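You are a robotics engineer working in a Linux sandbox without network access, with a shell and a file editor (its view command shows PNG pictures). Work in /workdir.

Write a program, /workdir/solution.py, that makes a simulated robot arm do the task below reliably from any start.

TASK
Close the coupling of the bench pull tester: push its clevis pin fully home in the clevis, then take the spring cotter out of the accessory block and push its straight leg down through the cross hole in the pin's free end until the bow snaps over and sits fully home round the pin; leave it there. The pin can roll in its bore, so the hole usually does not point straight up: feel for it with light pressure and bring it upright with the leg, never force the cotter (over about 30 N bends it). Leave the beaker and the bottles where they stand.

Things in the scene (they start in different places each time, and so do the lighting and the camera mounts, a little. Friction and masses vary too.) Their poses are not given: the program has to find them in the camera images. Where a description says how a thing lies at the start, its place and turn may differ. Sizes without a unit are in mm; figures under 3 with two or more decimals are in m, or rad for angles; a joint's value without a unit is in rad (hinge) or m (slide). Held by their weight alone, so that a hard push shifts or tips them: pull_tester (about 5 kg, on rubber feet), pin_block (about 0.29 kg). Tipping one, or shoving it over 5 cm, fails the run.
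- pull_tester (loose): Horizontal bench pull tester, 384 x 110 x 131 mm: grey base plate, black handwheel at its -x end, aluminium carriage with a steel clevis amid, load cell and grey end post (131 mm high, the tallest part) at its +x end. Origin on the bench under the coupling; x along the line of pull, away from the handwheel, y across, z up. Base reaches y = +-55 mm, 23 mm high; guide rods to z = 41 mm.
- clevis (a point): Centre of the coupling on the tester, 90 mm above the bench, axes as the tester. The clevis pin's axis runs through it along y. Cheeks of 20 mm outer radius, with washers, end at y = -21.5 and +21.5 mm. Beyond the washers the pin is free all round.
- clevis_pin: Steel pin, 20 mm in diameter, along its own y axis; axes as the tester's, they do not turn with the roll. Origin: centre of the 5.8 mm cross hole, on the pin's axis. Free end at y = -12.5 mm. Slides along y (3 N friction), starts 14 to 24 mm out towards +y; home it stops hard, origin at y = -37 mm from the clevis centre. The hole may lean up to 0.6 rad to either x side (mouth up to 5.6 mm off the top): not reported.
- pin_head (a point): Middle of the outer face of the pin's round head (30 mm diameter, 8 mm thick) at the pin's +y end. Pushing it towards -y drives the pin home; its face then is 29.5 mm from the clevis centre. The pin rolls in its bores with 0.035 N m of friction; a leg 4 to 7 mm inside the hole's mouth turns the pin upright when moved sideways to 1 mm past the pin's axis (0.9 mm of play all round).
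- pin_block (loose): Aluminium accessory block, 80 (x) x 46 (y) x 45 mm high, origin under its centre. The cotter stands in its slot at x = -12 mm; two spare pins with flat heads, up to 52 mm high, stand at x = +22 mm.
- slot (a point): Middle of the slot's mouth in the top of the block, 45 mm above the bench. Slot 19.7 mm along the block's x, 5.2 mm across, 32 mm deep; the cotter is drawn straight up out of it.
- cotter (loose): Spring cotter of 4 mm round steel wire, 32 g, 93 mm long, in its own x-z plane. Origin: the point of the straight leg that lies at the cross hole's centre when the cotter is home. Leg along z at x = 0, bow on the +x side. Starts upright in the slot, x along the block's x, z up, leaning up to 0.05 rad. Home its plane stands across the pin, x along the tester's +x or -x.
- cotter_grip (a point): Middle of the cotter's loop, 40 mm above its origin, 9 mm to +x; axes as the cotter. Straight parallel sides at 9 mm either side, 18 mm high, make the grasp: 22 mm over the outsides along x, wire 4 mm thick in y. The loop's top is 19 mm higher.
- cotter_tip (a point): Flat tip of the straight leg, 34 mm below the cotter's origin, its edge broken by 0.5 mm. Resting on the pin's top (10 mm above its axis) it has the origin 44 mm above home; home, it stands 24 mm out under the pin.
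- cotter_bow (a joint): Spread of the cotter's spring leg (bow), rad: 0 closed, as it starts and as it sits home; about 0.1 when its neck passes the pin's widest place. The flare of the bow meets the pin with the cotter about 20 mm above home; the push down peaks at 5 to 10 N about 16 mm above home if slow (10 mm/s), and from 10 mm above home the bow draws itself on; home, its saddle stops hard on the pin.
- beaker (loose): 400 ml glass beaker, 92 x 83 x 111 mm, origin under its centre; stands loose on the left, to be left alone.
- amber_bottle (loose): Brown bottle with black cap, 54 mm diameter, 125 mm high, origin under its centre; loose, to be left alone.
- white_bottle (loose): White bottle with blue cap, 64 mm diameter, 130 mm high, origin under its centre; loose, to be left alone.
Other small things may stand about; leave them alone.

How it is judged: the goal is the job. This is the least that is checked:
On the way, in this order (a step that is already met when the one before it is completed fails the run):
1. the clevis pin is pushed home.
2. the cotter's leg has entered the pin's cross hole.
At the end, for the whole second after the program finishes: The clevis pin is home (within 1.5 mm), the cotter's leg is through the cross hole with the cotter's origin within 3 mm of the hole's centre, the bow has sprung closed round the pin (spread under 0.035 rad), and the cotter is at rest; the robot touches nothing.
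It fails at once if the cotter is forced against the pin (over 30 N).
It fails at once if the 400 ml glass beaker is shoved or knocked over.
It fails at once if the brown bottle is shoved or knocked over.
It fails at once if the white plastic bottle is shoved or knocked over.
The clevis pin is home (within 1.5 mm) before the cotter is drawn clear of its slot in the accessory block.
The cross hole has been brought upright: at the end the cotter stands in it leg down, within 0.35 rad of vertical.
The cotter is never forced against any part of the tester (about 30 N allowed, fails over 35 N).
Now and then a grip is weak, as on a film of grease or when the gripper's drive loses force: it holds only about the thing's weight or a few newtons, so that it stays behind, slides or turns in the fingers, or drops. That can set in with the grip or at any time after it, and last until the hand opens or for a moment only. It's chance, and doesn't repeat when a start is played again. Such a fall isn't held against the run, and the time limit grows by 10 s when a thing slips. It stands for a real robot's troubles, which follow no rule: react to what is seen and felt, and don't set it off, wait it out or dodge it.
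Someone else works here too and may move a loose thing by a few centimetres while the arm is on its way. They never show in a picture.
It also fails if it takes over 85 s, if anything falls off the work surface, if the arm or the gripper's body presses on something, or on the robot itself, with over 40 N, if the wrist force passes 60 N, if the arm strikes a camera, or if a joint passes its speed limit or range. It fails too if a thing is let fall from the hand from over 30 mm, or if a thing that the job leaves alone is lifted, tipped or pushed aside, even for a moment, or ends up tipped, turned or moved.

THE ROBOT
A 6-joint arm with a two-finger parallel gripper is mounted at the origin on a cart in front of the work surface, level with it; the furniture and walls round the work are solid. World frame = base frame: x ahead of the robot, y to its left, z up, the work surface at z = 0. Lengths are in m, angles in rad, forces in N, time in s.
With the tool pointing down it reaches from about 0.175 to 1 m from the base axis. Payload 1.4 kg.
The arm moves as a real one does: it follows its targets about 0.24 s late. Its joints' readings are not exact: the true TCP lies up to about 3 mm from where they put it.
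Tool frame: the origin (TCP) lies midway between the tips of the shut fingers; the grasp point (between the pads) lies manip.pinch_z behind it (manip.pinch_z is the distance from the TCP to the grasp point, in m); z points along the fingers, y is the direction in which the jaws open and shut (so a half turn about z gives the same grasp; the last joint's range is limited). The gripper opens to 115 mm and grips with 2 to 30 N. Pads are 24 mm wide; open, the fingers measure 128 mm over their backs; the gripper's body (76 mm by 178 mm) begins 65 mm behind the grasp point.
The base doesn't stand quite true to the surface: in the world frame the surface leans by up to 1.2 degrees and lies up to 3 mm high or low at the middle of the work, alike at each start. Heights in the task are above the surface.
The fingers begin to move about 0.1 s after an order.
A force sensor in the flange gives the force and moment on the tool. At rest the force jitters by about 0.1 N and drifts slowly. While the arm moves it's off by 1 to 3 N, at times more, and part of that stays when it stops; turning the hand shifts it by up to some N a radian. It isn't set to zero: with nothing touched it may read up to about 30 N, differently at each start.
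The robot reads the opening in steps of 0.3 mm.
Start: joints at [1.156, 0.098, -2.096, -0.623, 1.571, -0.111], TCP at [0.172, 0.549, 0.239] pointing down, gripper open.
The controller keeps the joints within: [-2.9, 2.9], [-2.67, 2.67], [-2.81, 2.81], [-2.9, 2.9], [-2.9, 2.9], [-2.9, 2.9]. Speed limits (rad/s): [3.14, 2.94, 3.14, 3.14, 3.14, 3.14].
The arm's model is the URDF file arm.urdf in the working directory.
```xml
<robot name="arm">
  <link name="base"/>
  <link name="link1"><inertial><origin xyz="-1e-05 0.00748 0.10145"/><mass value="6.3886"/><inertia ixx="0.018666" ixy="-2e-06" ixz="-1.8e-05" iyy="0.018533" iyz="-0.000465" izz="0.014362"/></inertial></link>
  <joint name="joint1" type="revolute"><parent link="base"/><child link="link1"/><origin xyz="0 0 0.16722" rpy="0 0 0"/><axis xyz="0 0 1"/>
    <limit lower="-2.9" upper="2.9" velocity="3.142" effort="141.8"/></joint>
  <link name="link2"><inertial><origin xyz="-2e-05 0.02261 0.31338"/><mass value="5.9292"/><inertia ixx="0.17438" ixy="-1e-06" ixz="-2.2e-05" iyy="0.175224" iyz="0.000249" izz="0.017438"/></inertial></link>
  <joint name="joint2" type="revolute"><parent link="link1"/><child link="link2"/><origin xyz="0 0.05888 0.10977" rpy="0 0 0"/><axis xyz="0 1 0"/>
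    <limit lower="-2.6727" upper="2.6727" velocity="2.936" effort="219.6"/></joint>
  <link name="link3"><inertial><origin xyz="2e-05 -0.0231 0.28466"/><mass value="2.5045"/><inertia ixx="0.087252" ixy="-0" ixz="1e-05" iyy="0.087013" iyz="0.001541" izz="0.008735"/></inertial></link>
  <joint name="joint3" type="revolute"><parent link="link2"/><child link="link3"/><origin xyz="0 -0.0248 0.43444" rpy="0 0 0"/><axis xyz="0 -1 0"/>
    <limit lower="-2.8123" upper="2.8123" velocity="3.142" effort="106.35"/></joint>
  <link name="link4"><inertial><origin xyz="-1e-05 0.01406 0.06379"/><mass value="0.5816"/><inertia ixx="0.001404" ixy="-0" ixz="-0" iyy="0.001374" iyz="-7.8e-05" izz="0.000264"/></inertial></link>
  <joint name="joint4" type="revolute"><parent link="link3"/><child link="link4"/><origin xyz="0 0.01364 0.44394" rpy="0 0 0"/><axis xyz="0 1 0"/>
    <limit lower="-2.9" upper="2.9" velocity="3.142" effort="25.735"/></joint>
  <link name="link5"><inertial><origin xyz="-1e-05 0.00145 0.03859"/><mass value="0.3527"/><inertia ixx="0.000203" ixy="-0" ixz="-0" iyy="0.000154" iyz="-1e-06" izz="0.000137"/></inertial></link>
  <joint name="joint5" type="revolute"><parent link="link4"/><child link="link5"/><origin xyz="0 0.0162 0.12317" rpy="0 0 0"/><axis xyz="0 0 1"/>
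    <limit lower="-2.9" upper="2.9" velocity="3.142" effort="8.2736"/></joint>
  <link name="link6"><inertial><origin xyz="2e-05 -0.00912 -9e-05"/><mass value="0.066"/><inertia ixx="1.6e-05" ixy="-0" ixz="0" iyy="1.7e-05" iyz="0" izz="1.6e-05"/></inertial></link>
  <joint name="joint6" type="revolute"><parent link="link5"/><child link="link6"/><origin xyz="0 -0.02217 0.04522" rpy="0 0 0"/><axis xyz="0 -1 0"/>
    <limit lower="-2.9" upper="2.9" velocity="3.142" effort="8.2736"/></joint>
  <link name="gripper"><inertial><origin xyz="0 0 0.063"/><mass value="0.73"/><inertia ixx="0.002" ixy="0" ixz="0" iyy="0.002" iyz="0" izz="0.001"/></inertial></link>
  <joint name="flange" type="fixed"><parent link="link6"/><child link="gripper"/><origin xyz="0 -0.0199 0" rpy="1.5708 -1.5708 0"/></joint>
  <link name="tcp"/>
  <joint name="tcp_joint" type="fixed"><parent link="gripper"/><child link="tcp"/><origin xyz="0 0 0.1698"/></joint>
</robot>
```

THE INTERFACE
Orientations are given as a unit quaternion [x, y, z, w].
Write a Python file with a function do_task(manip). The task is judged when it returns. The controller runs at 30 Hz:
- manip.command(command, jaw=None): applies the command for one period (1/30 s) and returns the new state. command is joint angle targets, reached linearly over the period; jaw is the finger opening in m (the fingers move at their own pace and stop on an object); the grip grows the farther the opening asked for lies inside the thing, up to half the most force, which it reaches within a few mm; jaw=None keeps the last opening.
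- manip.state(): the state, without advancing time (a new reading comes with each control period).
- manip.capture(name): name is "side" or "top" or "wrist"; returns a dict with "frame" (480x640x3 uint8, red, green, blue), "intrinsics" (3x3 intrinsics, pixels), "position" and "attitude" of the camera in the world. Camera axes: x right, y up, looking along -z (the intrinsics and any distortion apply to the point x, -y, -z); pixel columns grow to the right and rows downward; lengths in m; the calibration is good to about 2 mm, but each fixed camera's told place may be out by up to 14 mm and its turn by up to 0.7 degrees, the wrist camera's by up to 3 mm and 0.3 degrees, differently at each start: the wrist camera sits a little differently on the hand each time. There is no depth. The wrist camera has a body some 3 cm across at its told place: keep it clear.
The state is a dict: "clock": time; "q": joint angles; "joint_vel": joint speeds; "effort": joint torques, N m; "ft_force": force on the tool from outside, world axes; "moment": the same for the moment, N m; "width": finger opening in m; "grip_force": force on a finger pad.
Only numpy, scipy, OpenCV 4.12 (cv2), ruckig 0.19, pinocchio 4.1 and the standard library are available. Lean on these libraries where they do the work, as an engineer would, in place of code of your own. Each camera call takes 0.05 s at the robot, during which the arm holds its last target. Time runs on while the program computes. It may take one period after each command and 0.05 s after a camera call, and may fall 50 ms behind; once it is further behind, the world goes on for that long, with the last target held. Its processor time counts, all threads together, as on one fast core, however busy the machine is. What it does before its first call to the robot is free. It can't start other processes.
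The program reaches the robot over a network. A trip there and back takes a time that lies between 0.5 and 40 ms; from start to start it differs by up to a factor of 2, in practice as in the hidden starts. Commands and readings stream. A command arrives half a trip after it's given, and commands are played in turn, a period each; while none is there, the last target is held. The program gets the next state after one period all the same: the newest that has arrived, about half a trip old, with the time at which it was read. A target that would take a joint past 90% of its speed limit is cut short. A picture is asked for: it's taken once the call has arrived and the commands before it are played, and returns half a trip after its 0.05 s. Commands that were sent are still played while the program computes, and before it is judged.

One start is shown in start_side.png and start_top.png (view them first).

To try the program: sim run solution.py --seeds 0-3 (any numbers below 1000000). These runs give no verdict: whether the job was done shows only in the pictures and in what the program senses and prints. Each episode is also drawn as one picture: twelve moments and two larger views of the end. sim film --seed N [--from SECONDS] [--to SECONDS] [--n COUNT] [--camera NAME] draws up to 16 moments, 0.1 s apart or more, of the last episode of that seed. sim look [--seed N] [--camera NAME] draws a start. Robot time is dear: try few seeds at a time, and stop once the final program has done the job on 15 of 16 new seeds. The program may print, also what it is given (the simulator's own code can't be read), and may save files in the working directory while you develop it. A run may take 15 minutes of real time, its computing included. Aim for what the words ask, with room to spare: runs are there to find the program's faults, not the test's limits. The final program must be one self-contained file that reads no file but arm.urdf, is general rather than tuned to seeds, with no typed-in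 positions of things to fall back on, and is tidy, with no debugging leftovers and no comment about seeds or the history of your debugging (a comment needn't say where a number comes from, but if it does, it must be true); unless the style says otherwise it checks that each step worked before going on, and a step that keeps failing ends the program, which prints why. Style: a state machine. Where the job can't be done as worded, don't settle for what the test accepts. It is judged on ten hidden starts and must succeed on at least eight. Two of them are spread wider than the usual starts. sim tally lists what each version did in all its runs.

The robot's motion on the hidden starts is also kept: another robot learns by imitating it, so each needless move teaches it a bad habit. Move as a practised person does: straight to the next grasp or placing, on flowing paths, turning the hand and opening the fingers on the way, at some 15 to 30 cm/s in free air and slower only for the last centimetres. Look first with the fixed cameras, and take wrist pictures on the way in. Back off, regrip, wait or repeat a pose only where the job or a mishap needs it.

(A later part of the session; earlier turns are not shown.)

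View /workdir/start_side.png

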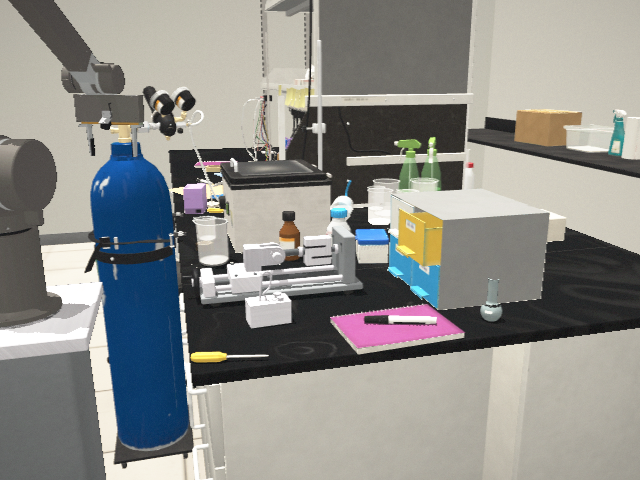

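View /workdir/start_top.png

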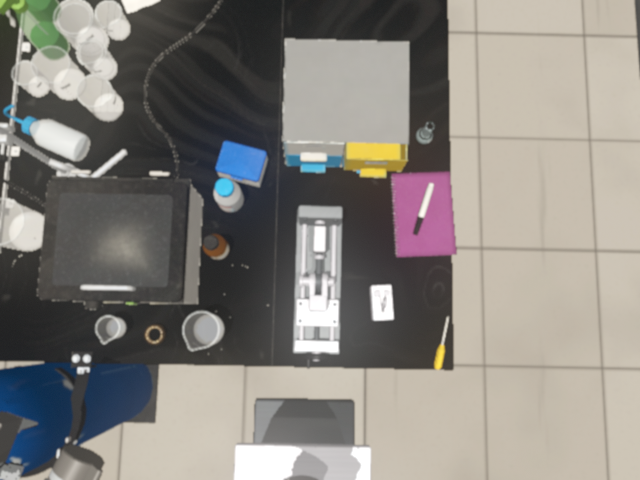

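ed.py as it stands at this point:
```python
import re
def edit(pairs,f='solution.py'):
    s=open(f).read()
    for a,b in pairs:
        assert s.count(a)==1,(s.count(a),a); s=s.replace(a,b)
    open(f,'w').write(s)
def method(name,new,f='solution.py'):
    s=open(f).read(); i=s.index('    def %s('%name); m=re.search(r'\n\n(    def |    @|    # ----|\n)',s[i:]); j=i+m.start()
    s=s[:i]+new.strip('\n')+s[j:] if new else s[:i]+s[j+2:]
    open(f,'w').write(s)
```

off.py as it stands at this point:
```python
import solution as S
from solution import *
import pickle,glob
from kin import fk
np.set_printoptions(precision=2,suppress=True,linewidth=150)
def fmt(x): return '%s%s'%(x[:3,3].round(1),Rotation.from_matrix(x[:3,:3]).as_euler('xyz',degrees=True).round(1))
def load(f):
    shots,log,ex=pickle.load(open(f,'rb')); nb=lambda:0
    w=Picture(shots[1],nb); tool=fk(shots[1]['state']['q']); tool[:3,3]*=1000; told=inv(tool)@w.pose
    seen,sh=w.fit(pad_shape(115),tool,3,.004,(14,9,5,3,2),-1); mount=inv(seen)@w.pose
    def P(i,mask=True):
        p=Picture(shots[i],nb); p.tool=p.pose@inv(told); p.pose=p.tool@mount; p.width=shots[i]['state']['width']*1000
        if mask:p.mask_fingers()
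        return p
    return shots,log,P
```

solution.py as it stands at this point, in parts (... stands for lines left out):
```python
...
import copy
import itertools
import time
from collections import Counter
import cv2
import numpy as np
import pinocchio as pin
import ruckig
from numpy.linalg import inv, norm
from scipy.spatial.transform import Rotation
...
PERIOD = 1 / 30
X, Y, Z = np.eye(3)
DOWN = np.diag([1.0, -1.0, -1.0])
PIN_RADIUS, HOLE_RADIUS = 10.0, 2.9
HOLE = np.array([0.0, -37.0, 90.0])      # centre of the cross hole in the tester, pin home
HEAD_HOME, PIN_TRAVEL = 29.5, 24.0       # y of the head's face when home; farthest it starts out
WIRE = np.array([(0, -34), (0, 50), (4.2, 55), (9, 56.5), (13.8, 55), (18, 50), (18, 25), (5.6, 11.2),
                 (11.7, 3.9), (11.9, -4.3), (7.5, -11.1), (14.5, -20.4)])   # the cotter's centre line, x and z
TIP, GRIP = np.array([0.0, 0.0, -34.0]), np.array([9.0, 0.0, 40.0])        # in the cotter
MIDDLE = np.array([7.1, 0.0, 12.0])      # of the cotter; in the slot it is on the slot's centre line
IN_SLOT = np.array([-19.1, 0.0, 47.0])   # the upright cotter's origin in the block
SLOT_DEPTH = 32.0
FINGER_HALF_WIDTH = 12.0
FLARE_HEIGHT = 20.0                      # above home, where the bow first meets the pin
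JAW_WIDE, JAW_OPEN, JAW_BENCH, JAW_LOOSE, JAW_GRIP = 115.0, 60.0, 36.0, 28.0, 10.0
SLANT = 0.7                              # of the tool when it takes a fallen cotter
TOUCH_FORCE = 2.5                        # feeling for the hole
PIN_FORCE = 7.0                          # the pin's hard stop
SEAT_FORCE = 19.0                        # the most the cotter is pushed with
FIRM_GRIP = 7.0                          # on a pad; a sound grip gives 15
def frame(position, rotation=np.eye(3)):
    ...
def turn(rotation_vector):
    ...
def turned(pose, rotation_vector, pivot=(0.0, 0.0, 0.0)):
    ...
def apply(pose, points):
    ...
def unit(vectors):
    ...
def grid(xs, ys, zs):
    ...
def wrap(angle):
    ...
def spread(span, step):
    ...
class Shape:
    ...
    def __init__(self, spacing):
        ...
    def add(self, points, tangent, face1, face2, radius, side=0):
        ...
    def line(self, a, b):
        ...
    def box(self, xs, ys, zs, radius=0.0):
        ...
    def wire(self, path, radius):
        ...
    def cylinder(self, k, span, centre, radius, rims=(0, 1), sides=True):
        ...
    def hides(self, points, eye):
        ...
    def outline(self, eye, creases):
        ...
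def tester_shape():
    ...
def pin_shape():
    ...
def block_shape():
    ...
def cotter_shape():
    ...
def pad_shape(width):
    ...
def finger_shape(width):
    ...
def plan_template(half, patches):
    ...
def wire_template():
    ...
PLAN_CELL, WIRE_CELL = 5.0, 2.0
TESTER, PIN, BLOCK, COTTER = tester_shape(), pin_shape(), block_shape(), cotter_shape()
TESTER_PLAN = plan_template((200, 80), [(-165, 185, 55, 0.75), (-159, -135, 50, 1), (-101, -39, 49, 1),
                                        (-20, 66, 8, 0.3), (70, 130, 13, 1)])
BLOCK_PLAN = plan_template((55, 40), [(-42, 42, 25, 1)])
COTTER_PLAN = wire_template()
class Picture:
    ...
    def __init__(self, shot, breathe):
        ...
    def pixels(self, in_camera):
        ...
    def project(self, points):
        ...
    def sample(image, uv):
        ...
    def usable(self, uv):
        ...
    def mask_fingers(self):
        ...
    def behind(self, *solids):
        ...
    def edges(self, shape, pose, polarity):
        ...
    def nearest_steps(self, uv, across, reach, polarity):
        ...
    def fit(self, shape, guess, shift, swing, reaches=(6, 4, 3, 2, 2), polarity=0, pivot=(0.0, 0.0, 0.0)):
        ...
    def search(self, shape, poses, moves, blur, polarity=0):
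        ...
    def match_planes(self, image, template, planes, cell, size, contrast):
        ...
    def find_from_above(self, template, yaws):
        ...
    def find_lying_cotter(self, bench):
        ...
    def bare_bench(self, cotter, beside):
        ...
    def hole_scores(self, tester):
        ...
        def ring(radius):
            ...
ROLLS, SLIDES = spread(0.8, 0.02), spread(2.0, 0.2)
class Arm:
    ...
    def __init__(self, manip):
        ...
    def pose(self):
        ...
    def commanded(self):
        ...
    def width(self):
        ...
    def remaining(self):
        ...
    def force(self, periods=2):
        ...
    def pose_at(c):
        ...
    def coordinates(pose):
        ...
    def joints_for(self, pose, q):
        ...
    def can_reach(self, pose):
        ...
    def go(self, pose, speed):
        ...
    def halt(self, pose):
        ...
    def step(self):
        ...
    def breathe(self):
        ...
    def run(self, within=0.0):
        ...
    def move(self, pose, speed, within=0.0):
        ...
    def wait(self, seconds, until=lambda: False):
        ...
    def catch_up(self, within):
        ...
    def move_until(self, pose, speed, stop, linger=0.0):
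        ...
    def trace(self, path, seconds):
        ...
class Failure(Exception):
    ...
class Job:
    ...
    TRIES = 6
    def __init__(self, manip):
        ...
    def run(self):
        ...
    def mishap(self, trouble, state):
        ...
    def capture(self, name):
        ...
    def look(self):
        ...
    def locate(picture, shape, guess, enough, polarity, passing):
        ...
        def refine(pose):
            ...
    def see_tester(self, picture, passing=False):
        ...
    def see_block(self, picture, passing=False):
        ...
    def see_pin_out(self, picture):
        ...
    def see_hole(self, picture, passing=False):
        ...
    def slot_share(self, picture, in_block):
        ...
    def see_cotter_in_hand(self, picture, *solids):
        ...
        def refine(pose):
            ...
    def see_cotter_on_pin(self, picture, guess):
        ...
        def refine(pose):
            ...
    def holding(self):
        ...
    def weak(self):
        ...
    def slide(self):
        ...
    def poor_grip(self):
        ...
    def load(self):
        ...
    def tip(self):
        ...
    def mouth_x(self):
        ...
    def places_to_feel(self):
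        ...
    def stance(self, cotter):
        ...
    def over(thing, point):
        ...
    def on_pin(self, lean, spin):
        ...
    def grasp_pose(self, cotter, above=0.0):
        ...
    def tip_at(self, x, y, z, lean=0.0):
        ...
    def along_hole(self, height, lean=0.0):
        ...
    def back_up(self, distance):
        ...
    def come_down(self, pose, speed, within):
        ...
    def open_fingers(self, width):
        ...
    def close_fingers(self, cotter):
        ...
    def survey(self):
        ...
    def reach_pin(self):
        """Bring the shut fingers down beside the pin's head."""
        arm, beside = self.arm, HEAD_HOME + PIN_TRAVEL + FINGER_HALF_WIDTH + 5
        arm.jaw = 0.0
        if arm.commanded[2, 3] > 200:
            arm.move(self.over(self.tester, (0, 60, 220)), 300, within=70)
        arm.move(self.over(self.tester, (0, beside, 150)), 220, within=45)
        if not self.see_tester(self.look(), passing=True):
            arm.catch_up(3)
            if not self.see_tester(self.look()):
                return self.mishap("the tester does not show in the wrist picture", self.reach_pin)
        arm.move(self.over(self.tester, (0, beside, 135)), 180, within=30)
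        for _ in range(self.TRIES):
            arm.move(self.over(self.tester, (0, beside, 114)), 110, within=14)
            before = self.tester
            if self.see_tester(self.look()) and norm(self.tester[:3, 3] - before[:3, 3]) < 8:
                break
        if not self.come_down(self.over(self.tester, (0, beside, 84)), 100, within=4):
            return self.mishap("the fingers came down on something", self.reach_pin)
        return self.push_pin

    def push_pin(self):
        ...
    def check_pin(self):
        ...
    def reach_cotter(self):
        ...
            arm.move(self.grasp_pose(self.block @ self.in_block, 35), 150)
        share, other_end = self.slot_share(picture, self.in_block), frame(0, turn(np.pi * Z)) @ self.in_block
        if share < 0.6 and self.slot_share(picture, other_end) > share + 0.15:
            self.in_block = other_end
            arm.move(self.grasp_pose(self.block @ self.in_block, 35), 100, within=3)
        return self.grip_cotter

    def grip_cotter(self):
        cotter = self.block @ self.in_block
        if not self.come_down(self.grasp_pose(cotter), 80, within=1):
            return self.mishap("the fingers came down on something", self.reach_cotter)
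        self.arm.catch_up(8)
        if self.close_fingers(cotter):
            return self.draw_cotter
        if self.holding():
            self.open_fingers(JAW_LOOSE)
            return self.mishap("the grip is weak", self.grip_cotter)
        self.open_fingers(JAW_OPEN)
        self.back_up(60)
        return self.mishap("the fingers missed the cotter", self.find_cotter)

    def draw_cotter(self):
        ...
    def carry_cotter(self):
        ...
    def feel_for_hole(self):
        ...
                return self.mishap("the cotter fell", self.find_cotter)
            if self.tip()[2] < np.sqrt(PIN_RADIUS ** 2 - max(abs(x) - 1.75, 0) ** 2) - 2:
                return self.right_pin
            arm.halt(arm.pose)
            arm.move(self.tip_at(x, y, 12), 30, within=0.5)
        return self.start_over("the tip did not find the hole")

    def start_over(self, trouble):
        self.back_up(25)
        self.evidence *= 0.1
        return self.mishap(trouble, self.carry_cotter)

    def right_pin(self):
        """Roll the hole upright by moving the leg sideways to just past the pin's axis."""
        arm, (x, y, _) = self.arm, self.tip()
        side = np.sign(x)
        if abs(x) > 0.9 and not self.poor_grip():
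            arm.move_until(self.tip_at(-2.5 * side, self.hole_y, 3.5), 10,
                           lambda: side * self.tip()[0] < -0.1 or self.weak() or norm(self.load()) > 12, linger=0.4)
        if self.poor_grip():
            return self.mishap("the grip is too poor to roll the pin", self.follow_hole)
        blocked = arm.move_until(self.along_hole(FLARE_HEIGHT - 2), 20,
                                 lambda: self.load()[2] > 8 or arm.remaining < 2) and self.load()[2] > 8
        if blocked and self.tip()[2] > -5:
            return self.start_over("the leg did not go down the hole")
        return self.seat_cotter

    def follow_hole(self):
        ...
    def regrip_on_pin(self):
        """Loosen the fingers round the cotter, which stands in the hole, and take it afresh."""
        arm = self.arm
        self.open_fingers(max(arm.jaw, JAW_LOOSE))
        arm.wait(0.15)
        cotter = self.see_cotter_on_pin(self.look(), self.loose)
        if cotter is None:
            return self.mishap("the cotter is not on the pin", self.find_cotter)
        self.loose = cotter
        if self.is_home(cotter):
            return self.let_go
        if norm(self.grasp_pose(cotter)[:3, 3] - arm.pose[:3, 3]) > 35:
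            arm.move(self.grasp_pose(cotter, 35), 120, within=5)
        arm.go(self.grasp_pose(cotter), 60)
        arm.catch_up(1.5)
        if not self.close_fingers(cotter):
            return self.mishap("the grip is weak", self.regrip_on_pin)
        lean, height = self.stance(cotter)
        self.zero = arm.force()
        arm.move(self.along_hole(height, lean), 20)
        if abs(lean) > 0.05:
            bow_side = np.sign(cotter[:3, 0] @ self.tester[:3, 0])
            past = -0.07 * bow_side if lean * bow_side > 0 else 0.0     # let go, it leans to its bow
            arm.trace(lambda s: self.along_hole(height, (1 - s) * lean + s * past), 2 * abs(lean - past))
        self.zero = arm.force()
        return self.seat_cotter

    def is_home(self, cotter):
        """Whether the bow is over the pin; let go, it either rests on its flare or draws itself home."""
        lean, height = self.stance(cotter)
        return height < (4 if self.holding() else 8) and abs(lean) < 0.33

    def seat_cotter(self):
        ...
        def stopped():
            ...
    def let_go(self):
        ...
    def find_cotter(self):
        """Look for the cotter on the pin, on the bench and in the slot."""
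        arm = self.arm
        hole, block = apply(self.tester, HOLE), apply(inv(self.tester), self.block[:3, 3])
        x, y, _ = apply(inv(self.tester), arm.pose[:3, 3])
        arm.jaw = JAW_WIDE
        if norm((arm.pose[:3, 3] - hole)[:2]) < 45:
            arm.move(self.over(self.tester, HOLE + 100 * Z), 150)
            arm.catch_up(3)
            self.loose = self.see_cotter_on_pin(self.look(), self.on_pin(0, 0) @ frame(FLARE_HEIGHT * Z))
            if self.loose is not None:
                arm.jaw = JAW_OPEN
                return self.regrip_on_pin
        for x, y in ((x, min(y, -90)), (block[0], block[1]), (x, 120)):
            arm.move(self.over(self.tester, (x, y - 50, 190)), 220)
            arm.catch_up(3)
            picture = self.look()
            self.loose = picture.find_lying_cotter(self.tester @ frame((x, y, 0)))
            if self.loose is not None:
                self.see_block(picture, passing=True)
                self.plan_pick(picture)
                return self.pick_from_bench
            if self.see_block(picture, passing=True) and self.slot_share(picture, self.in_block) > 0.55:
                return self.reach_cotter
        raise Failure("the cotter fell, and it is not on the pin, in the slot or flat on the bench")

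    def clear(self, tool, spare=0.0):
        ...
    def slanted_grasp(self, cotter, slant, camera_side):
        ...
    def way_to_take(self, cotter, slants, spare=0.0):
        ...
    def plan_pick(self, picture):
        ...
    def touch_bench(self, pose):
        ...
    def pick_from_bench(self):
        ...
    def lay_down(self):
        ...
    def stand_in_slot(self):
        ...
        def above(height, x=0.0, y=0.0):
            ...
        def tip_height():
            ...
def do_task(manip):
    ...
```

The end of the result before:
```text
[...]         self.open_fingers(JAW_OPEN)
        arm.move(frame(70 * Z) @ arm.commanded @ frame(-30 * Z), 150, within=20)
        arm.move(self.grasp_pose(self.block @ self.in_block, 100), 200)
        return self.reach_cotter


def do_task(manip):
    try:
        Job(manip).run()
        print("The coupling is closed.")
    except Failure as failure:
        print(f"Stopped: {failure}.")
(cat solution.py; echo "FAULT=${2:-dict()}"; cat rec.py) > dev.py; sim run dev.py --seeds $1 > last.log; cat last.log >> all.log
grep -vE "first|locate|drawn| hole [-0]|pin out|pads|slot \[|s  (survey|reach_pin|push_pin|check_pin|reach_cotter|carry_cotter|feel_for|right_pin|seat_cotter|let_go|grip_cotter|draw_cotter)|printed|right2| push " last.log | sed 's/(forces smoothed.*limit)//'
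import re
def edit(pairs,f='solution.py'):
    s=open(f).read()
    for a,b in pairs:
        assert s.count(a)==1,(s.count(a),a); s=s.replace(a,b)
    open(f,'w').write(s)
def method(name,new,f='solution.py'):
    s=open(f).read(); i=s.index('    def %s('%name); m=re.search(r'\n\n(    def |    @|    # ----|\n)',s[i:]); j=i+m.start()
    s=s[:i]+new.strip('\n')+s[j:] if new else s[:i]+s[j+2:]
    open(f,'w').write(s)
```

```bash
cd /workdir && cp solution.py v3_pre.py && python - <<'E'
from ed import *
edit([
("arm, (x, y, _) = self.arm, self.tip()\n        side","arm, x = self.arm, self.tip()[0]\n        side"),
("    def grip_cotter(self):\n","    def grip_cotter(self):\n        \"\"\"Lower the fingers round the loop and shut them on its straight sides.\"\"\"\n"),
("        lean, height = self.stance(cotter)\n        self.zero = arm.force()\n","        lean, height = self.stance(cotter)\n"),
("""                break
        if not self.come_down(self.over(self.tester, (0, beside, 84))""","""                break
        else:
            return self.mishap("the tester does not show in the wrist picture", self.reach_pin)
        if not self.come_down(self.over(self.tester, (0, beside, 84))"""),
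("        x, y, _ = apply(inv(self.tester), arm.pose[:3, 3])\n        arm.jaw = JAW_WIDE","        hand = apply(inv(self.tester), arm.pose[:3, 3])\n        arm.jaw = JAW_WIDE"),
("for x, y in ((x, min(y, -90)), (block[0], block[1]), (x, 120)):","for x, y in ((hand[0], min(hand[1], -90)), block[:2], (hand[0], 120)):"),
("    def start_over(self, trouble):\n","    def start_over(self, trouble):\n        \"\"\"Lift the leg off the pin and measure everything afresh.\"\"\"\n"),
])
E
python -c "import solution"; sim run solution.py --seeds 100-103
```

```text
seed 100: ran (20.27 s)
  peaks (forces smoothed over 0.04 s; joint_speed as a share of its limit): {'wrist_N': 13.22, 'joint_speed': 0.24}
  printed:
      0.0 s  survey
      0.3 s  reach_pin
      4.2 s  push_pin
      6.3 s  check_pin
      7.0 s  reach_cotter
      8.8 s  grip_cotter
     10.1 s  draw_cotter
     10.9 s  carry_cotter
     13.2 s  feel_for_hole
     14.1 s  right_pin
     15.6 s  seat_cotter
     17.6 s  let_go
    The coupling is closed.
seed 101: ran (20.44 s)
  peaks (forces smoothed over 0.04 s; joint_speed as a share of its limit): {'wrist_N': 11.01, 'joint_speed': 0.25}
  printed:
      0.0 s  survey
      0.3 s  reach_pin
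      4.0 s  push_pin
      6.0 s  check_pin
      6.8 s  reach_cotter
      8.5 s  grip_cotter
      9.7 s  draw_cotter
     10.5 s  carry_cotter
     13.0 s  feel_for_hole
     13.9 s  right_pin
     15.7 s  seat_cotter
     17.7 s  let_go
    The coupling is closed.
seed 102: ran (19.12 s)
  peaks (forces smoothed over 0.04 s; joint_speed as a share of its limit): {'wrist_N': 11.65, 'joint_speed': 0.22}; upsets: ['pull_tester was moved 26 mm at 2.8 s']
  printed:
      0.0 s  survey
      0.3 s  reach_pin
      4.1 s  push_pin
      6.2 s  check_pin
      7.0 s  reach_cotter
      8.2 s  grip_cotter
      9.5 s  draw_cotter
     10.3 s  carry_cotter
     12.5 s  feel_for_hole
     13.5 s  right_pin
     14.4 s  seat_cotter
     16.5 s  let_go
    The coupling is closed.
seed 103: ran (19.73 s)
  peaks (forces smoothed over 0.04 s; joint_speed as a share of its limit): {'wrist_N': 11.94, 'joint_speed': 0.27}; upsets: ['pull_tester was moved 18 mm at 2.4 s']
  printed:
      0.0 s  survey
      0.3 s  reach_pin
      3.7 s  push_pin
      5.8 s  check_pin
      6.4 s  reach_cotter
      7.8 s  grip_cotter
      9.2 s  draw_cotter
     10.0 s  carry_cotter
     12.3 s  feel_for_hole
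     13.2 s  right_pin
     15.0 s  seat_cotter
     17.0 s  let_go
    The coupling is closed.
seed 100 drawn, picture: /workdir/pics/film_44_100.png
seed 101 drawn, picture: /workdir/pics/film_44_101.png
seed 102 drawn, picture: /workdir/pics/film_44_102.png
seed 103 drawn, picture: /workdir/pics/film_44_103.png
4 run
```

View /workdir/pics/film_44_100.png

```bash
cd /workdir && python -c "
import cv2;print(cv2.imread('pics/film_44_100.png').shape)"; sim --help | head -30
```

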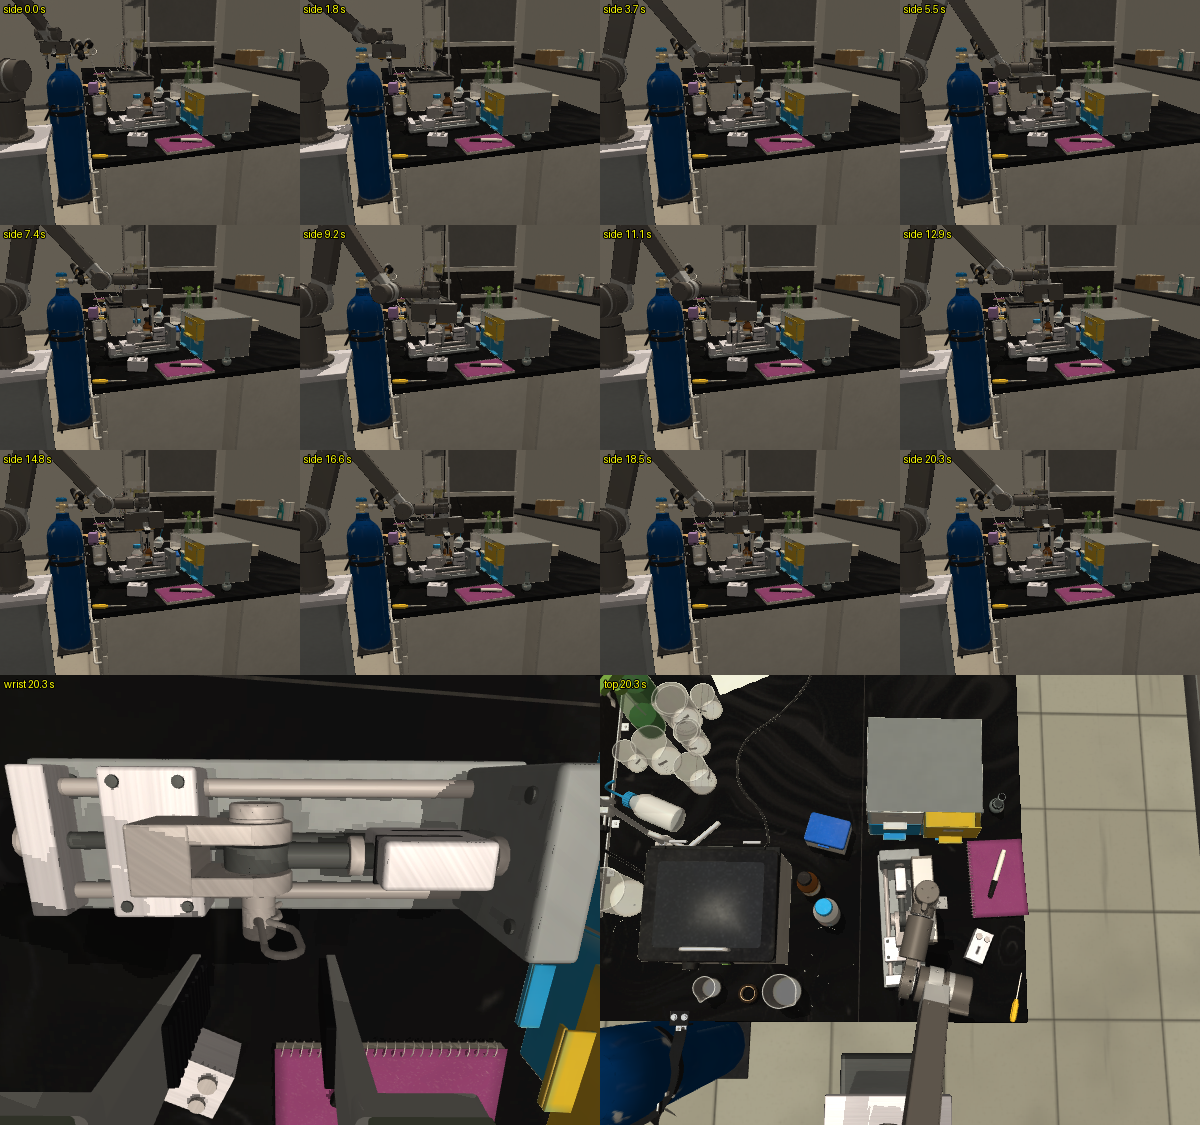

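```text
(1125, 1200, 3)
usage: sim [-h] {run,look,film,tally} ...

positional arguments:
  {run,look,film,tally}

options:
  -h, --help            show this help message and exit
```

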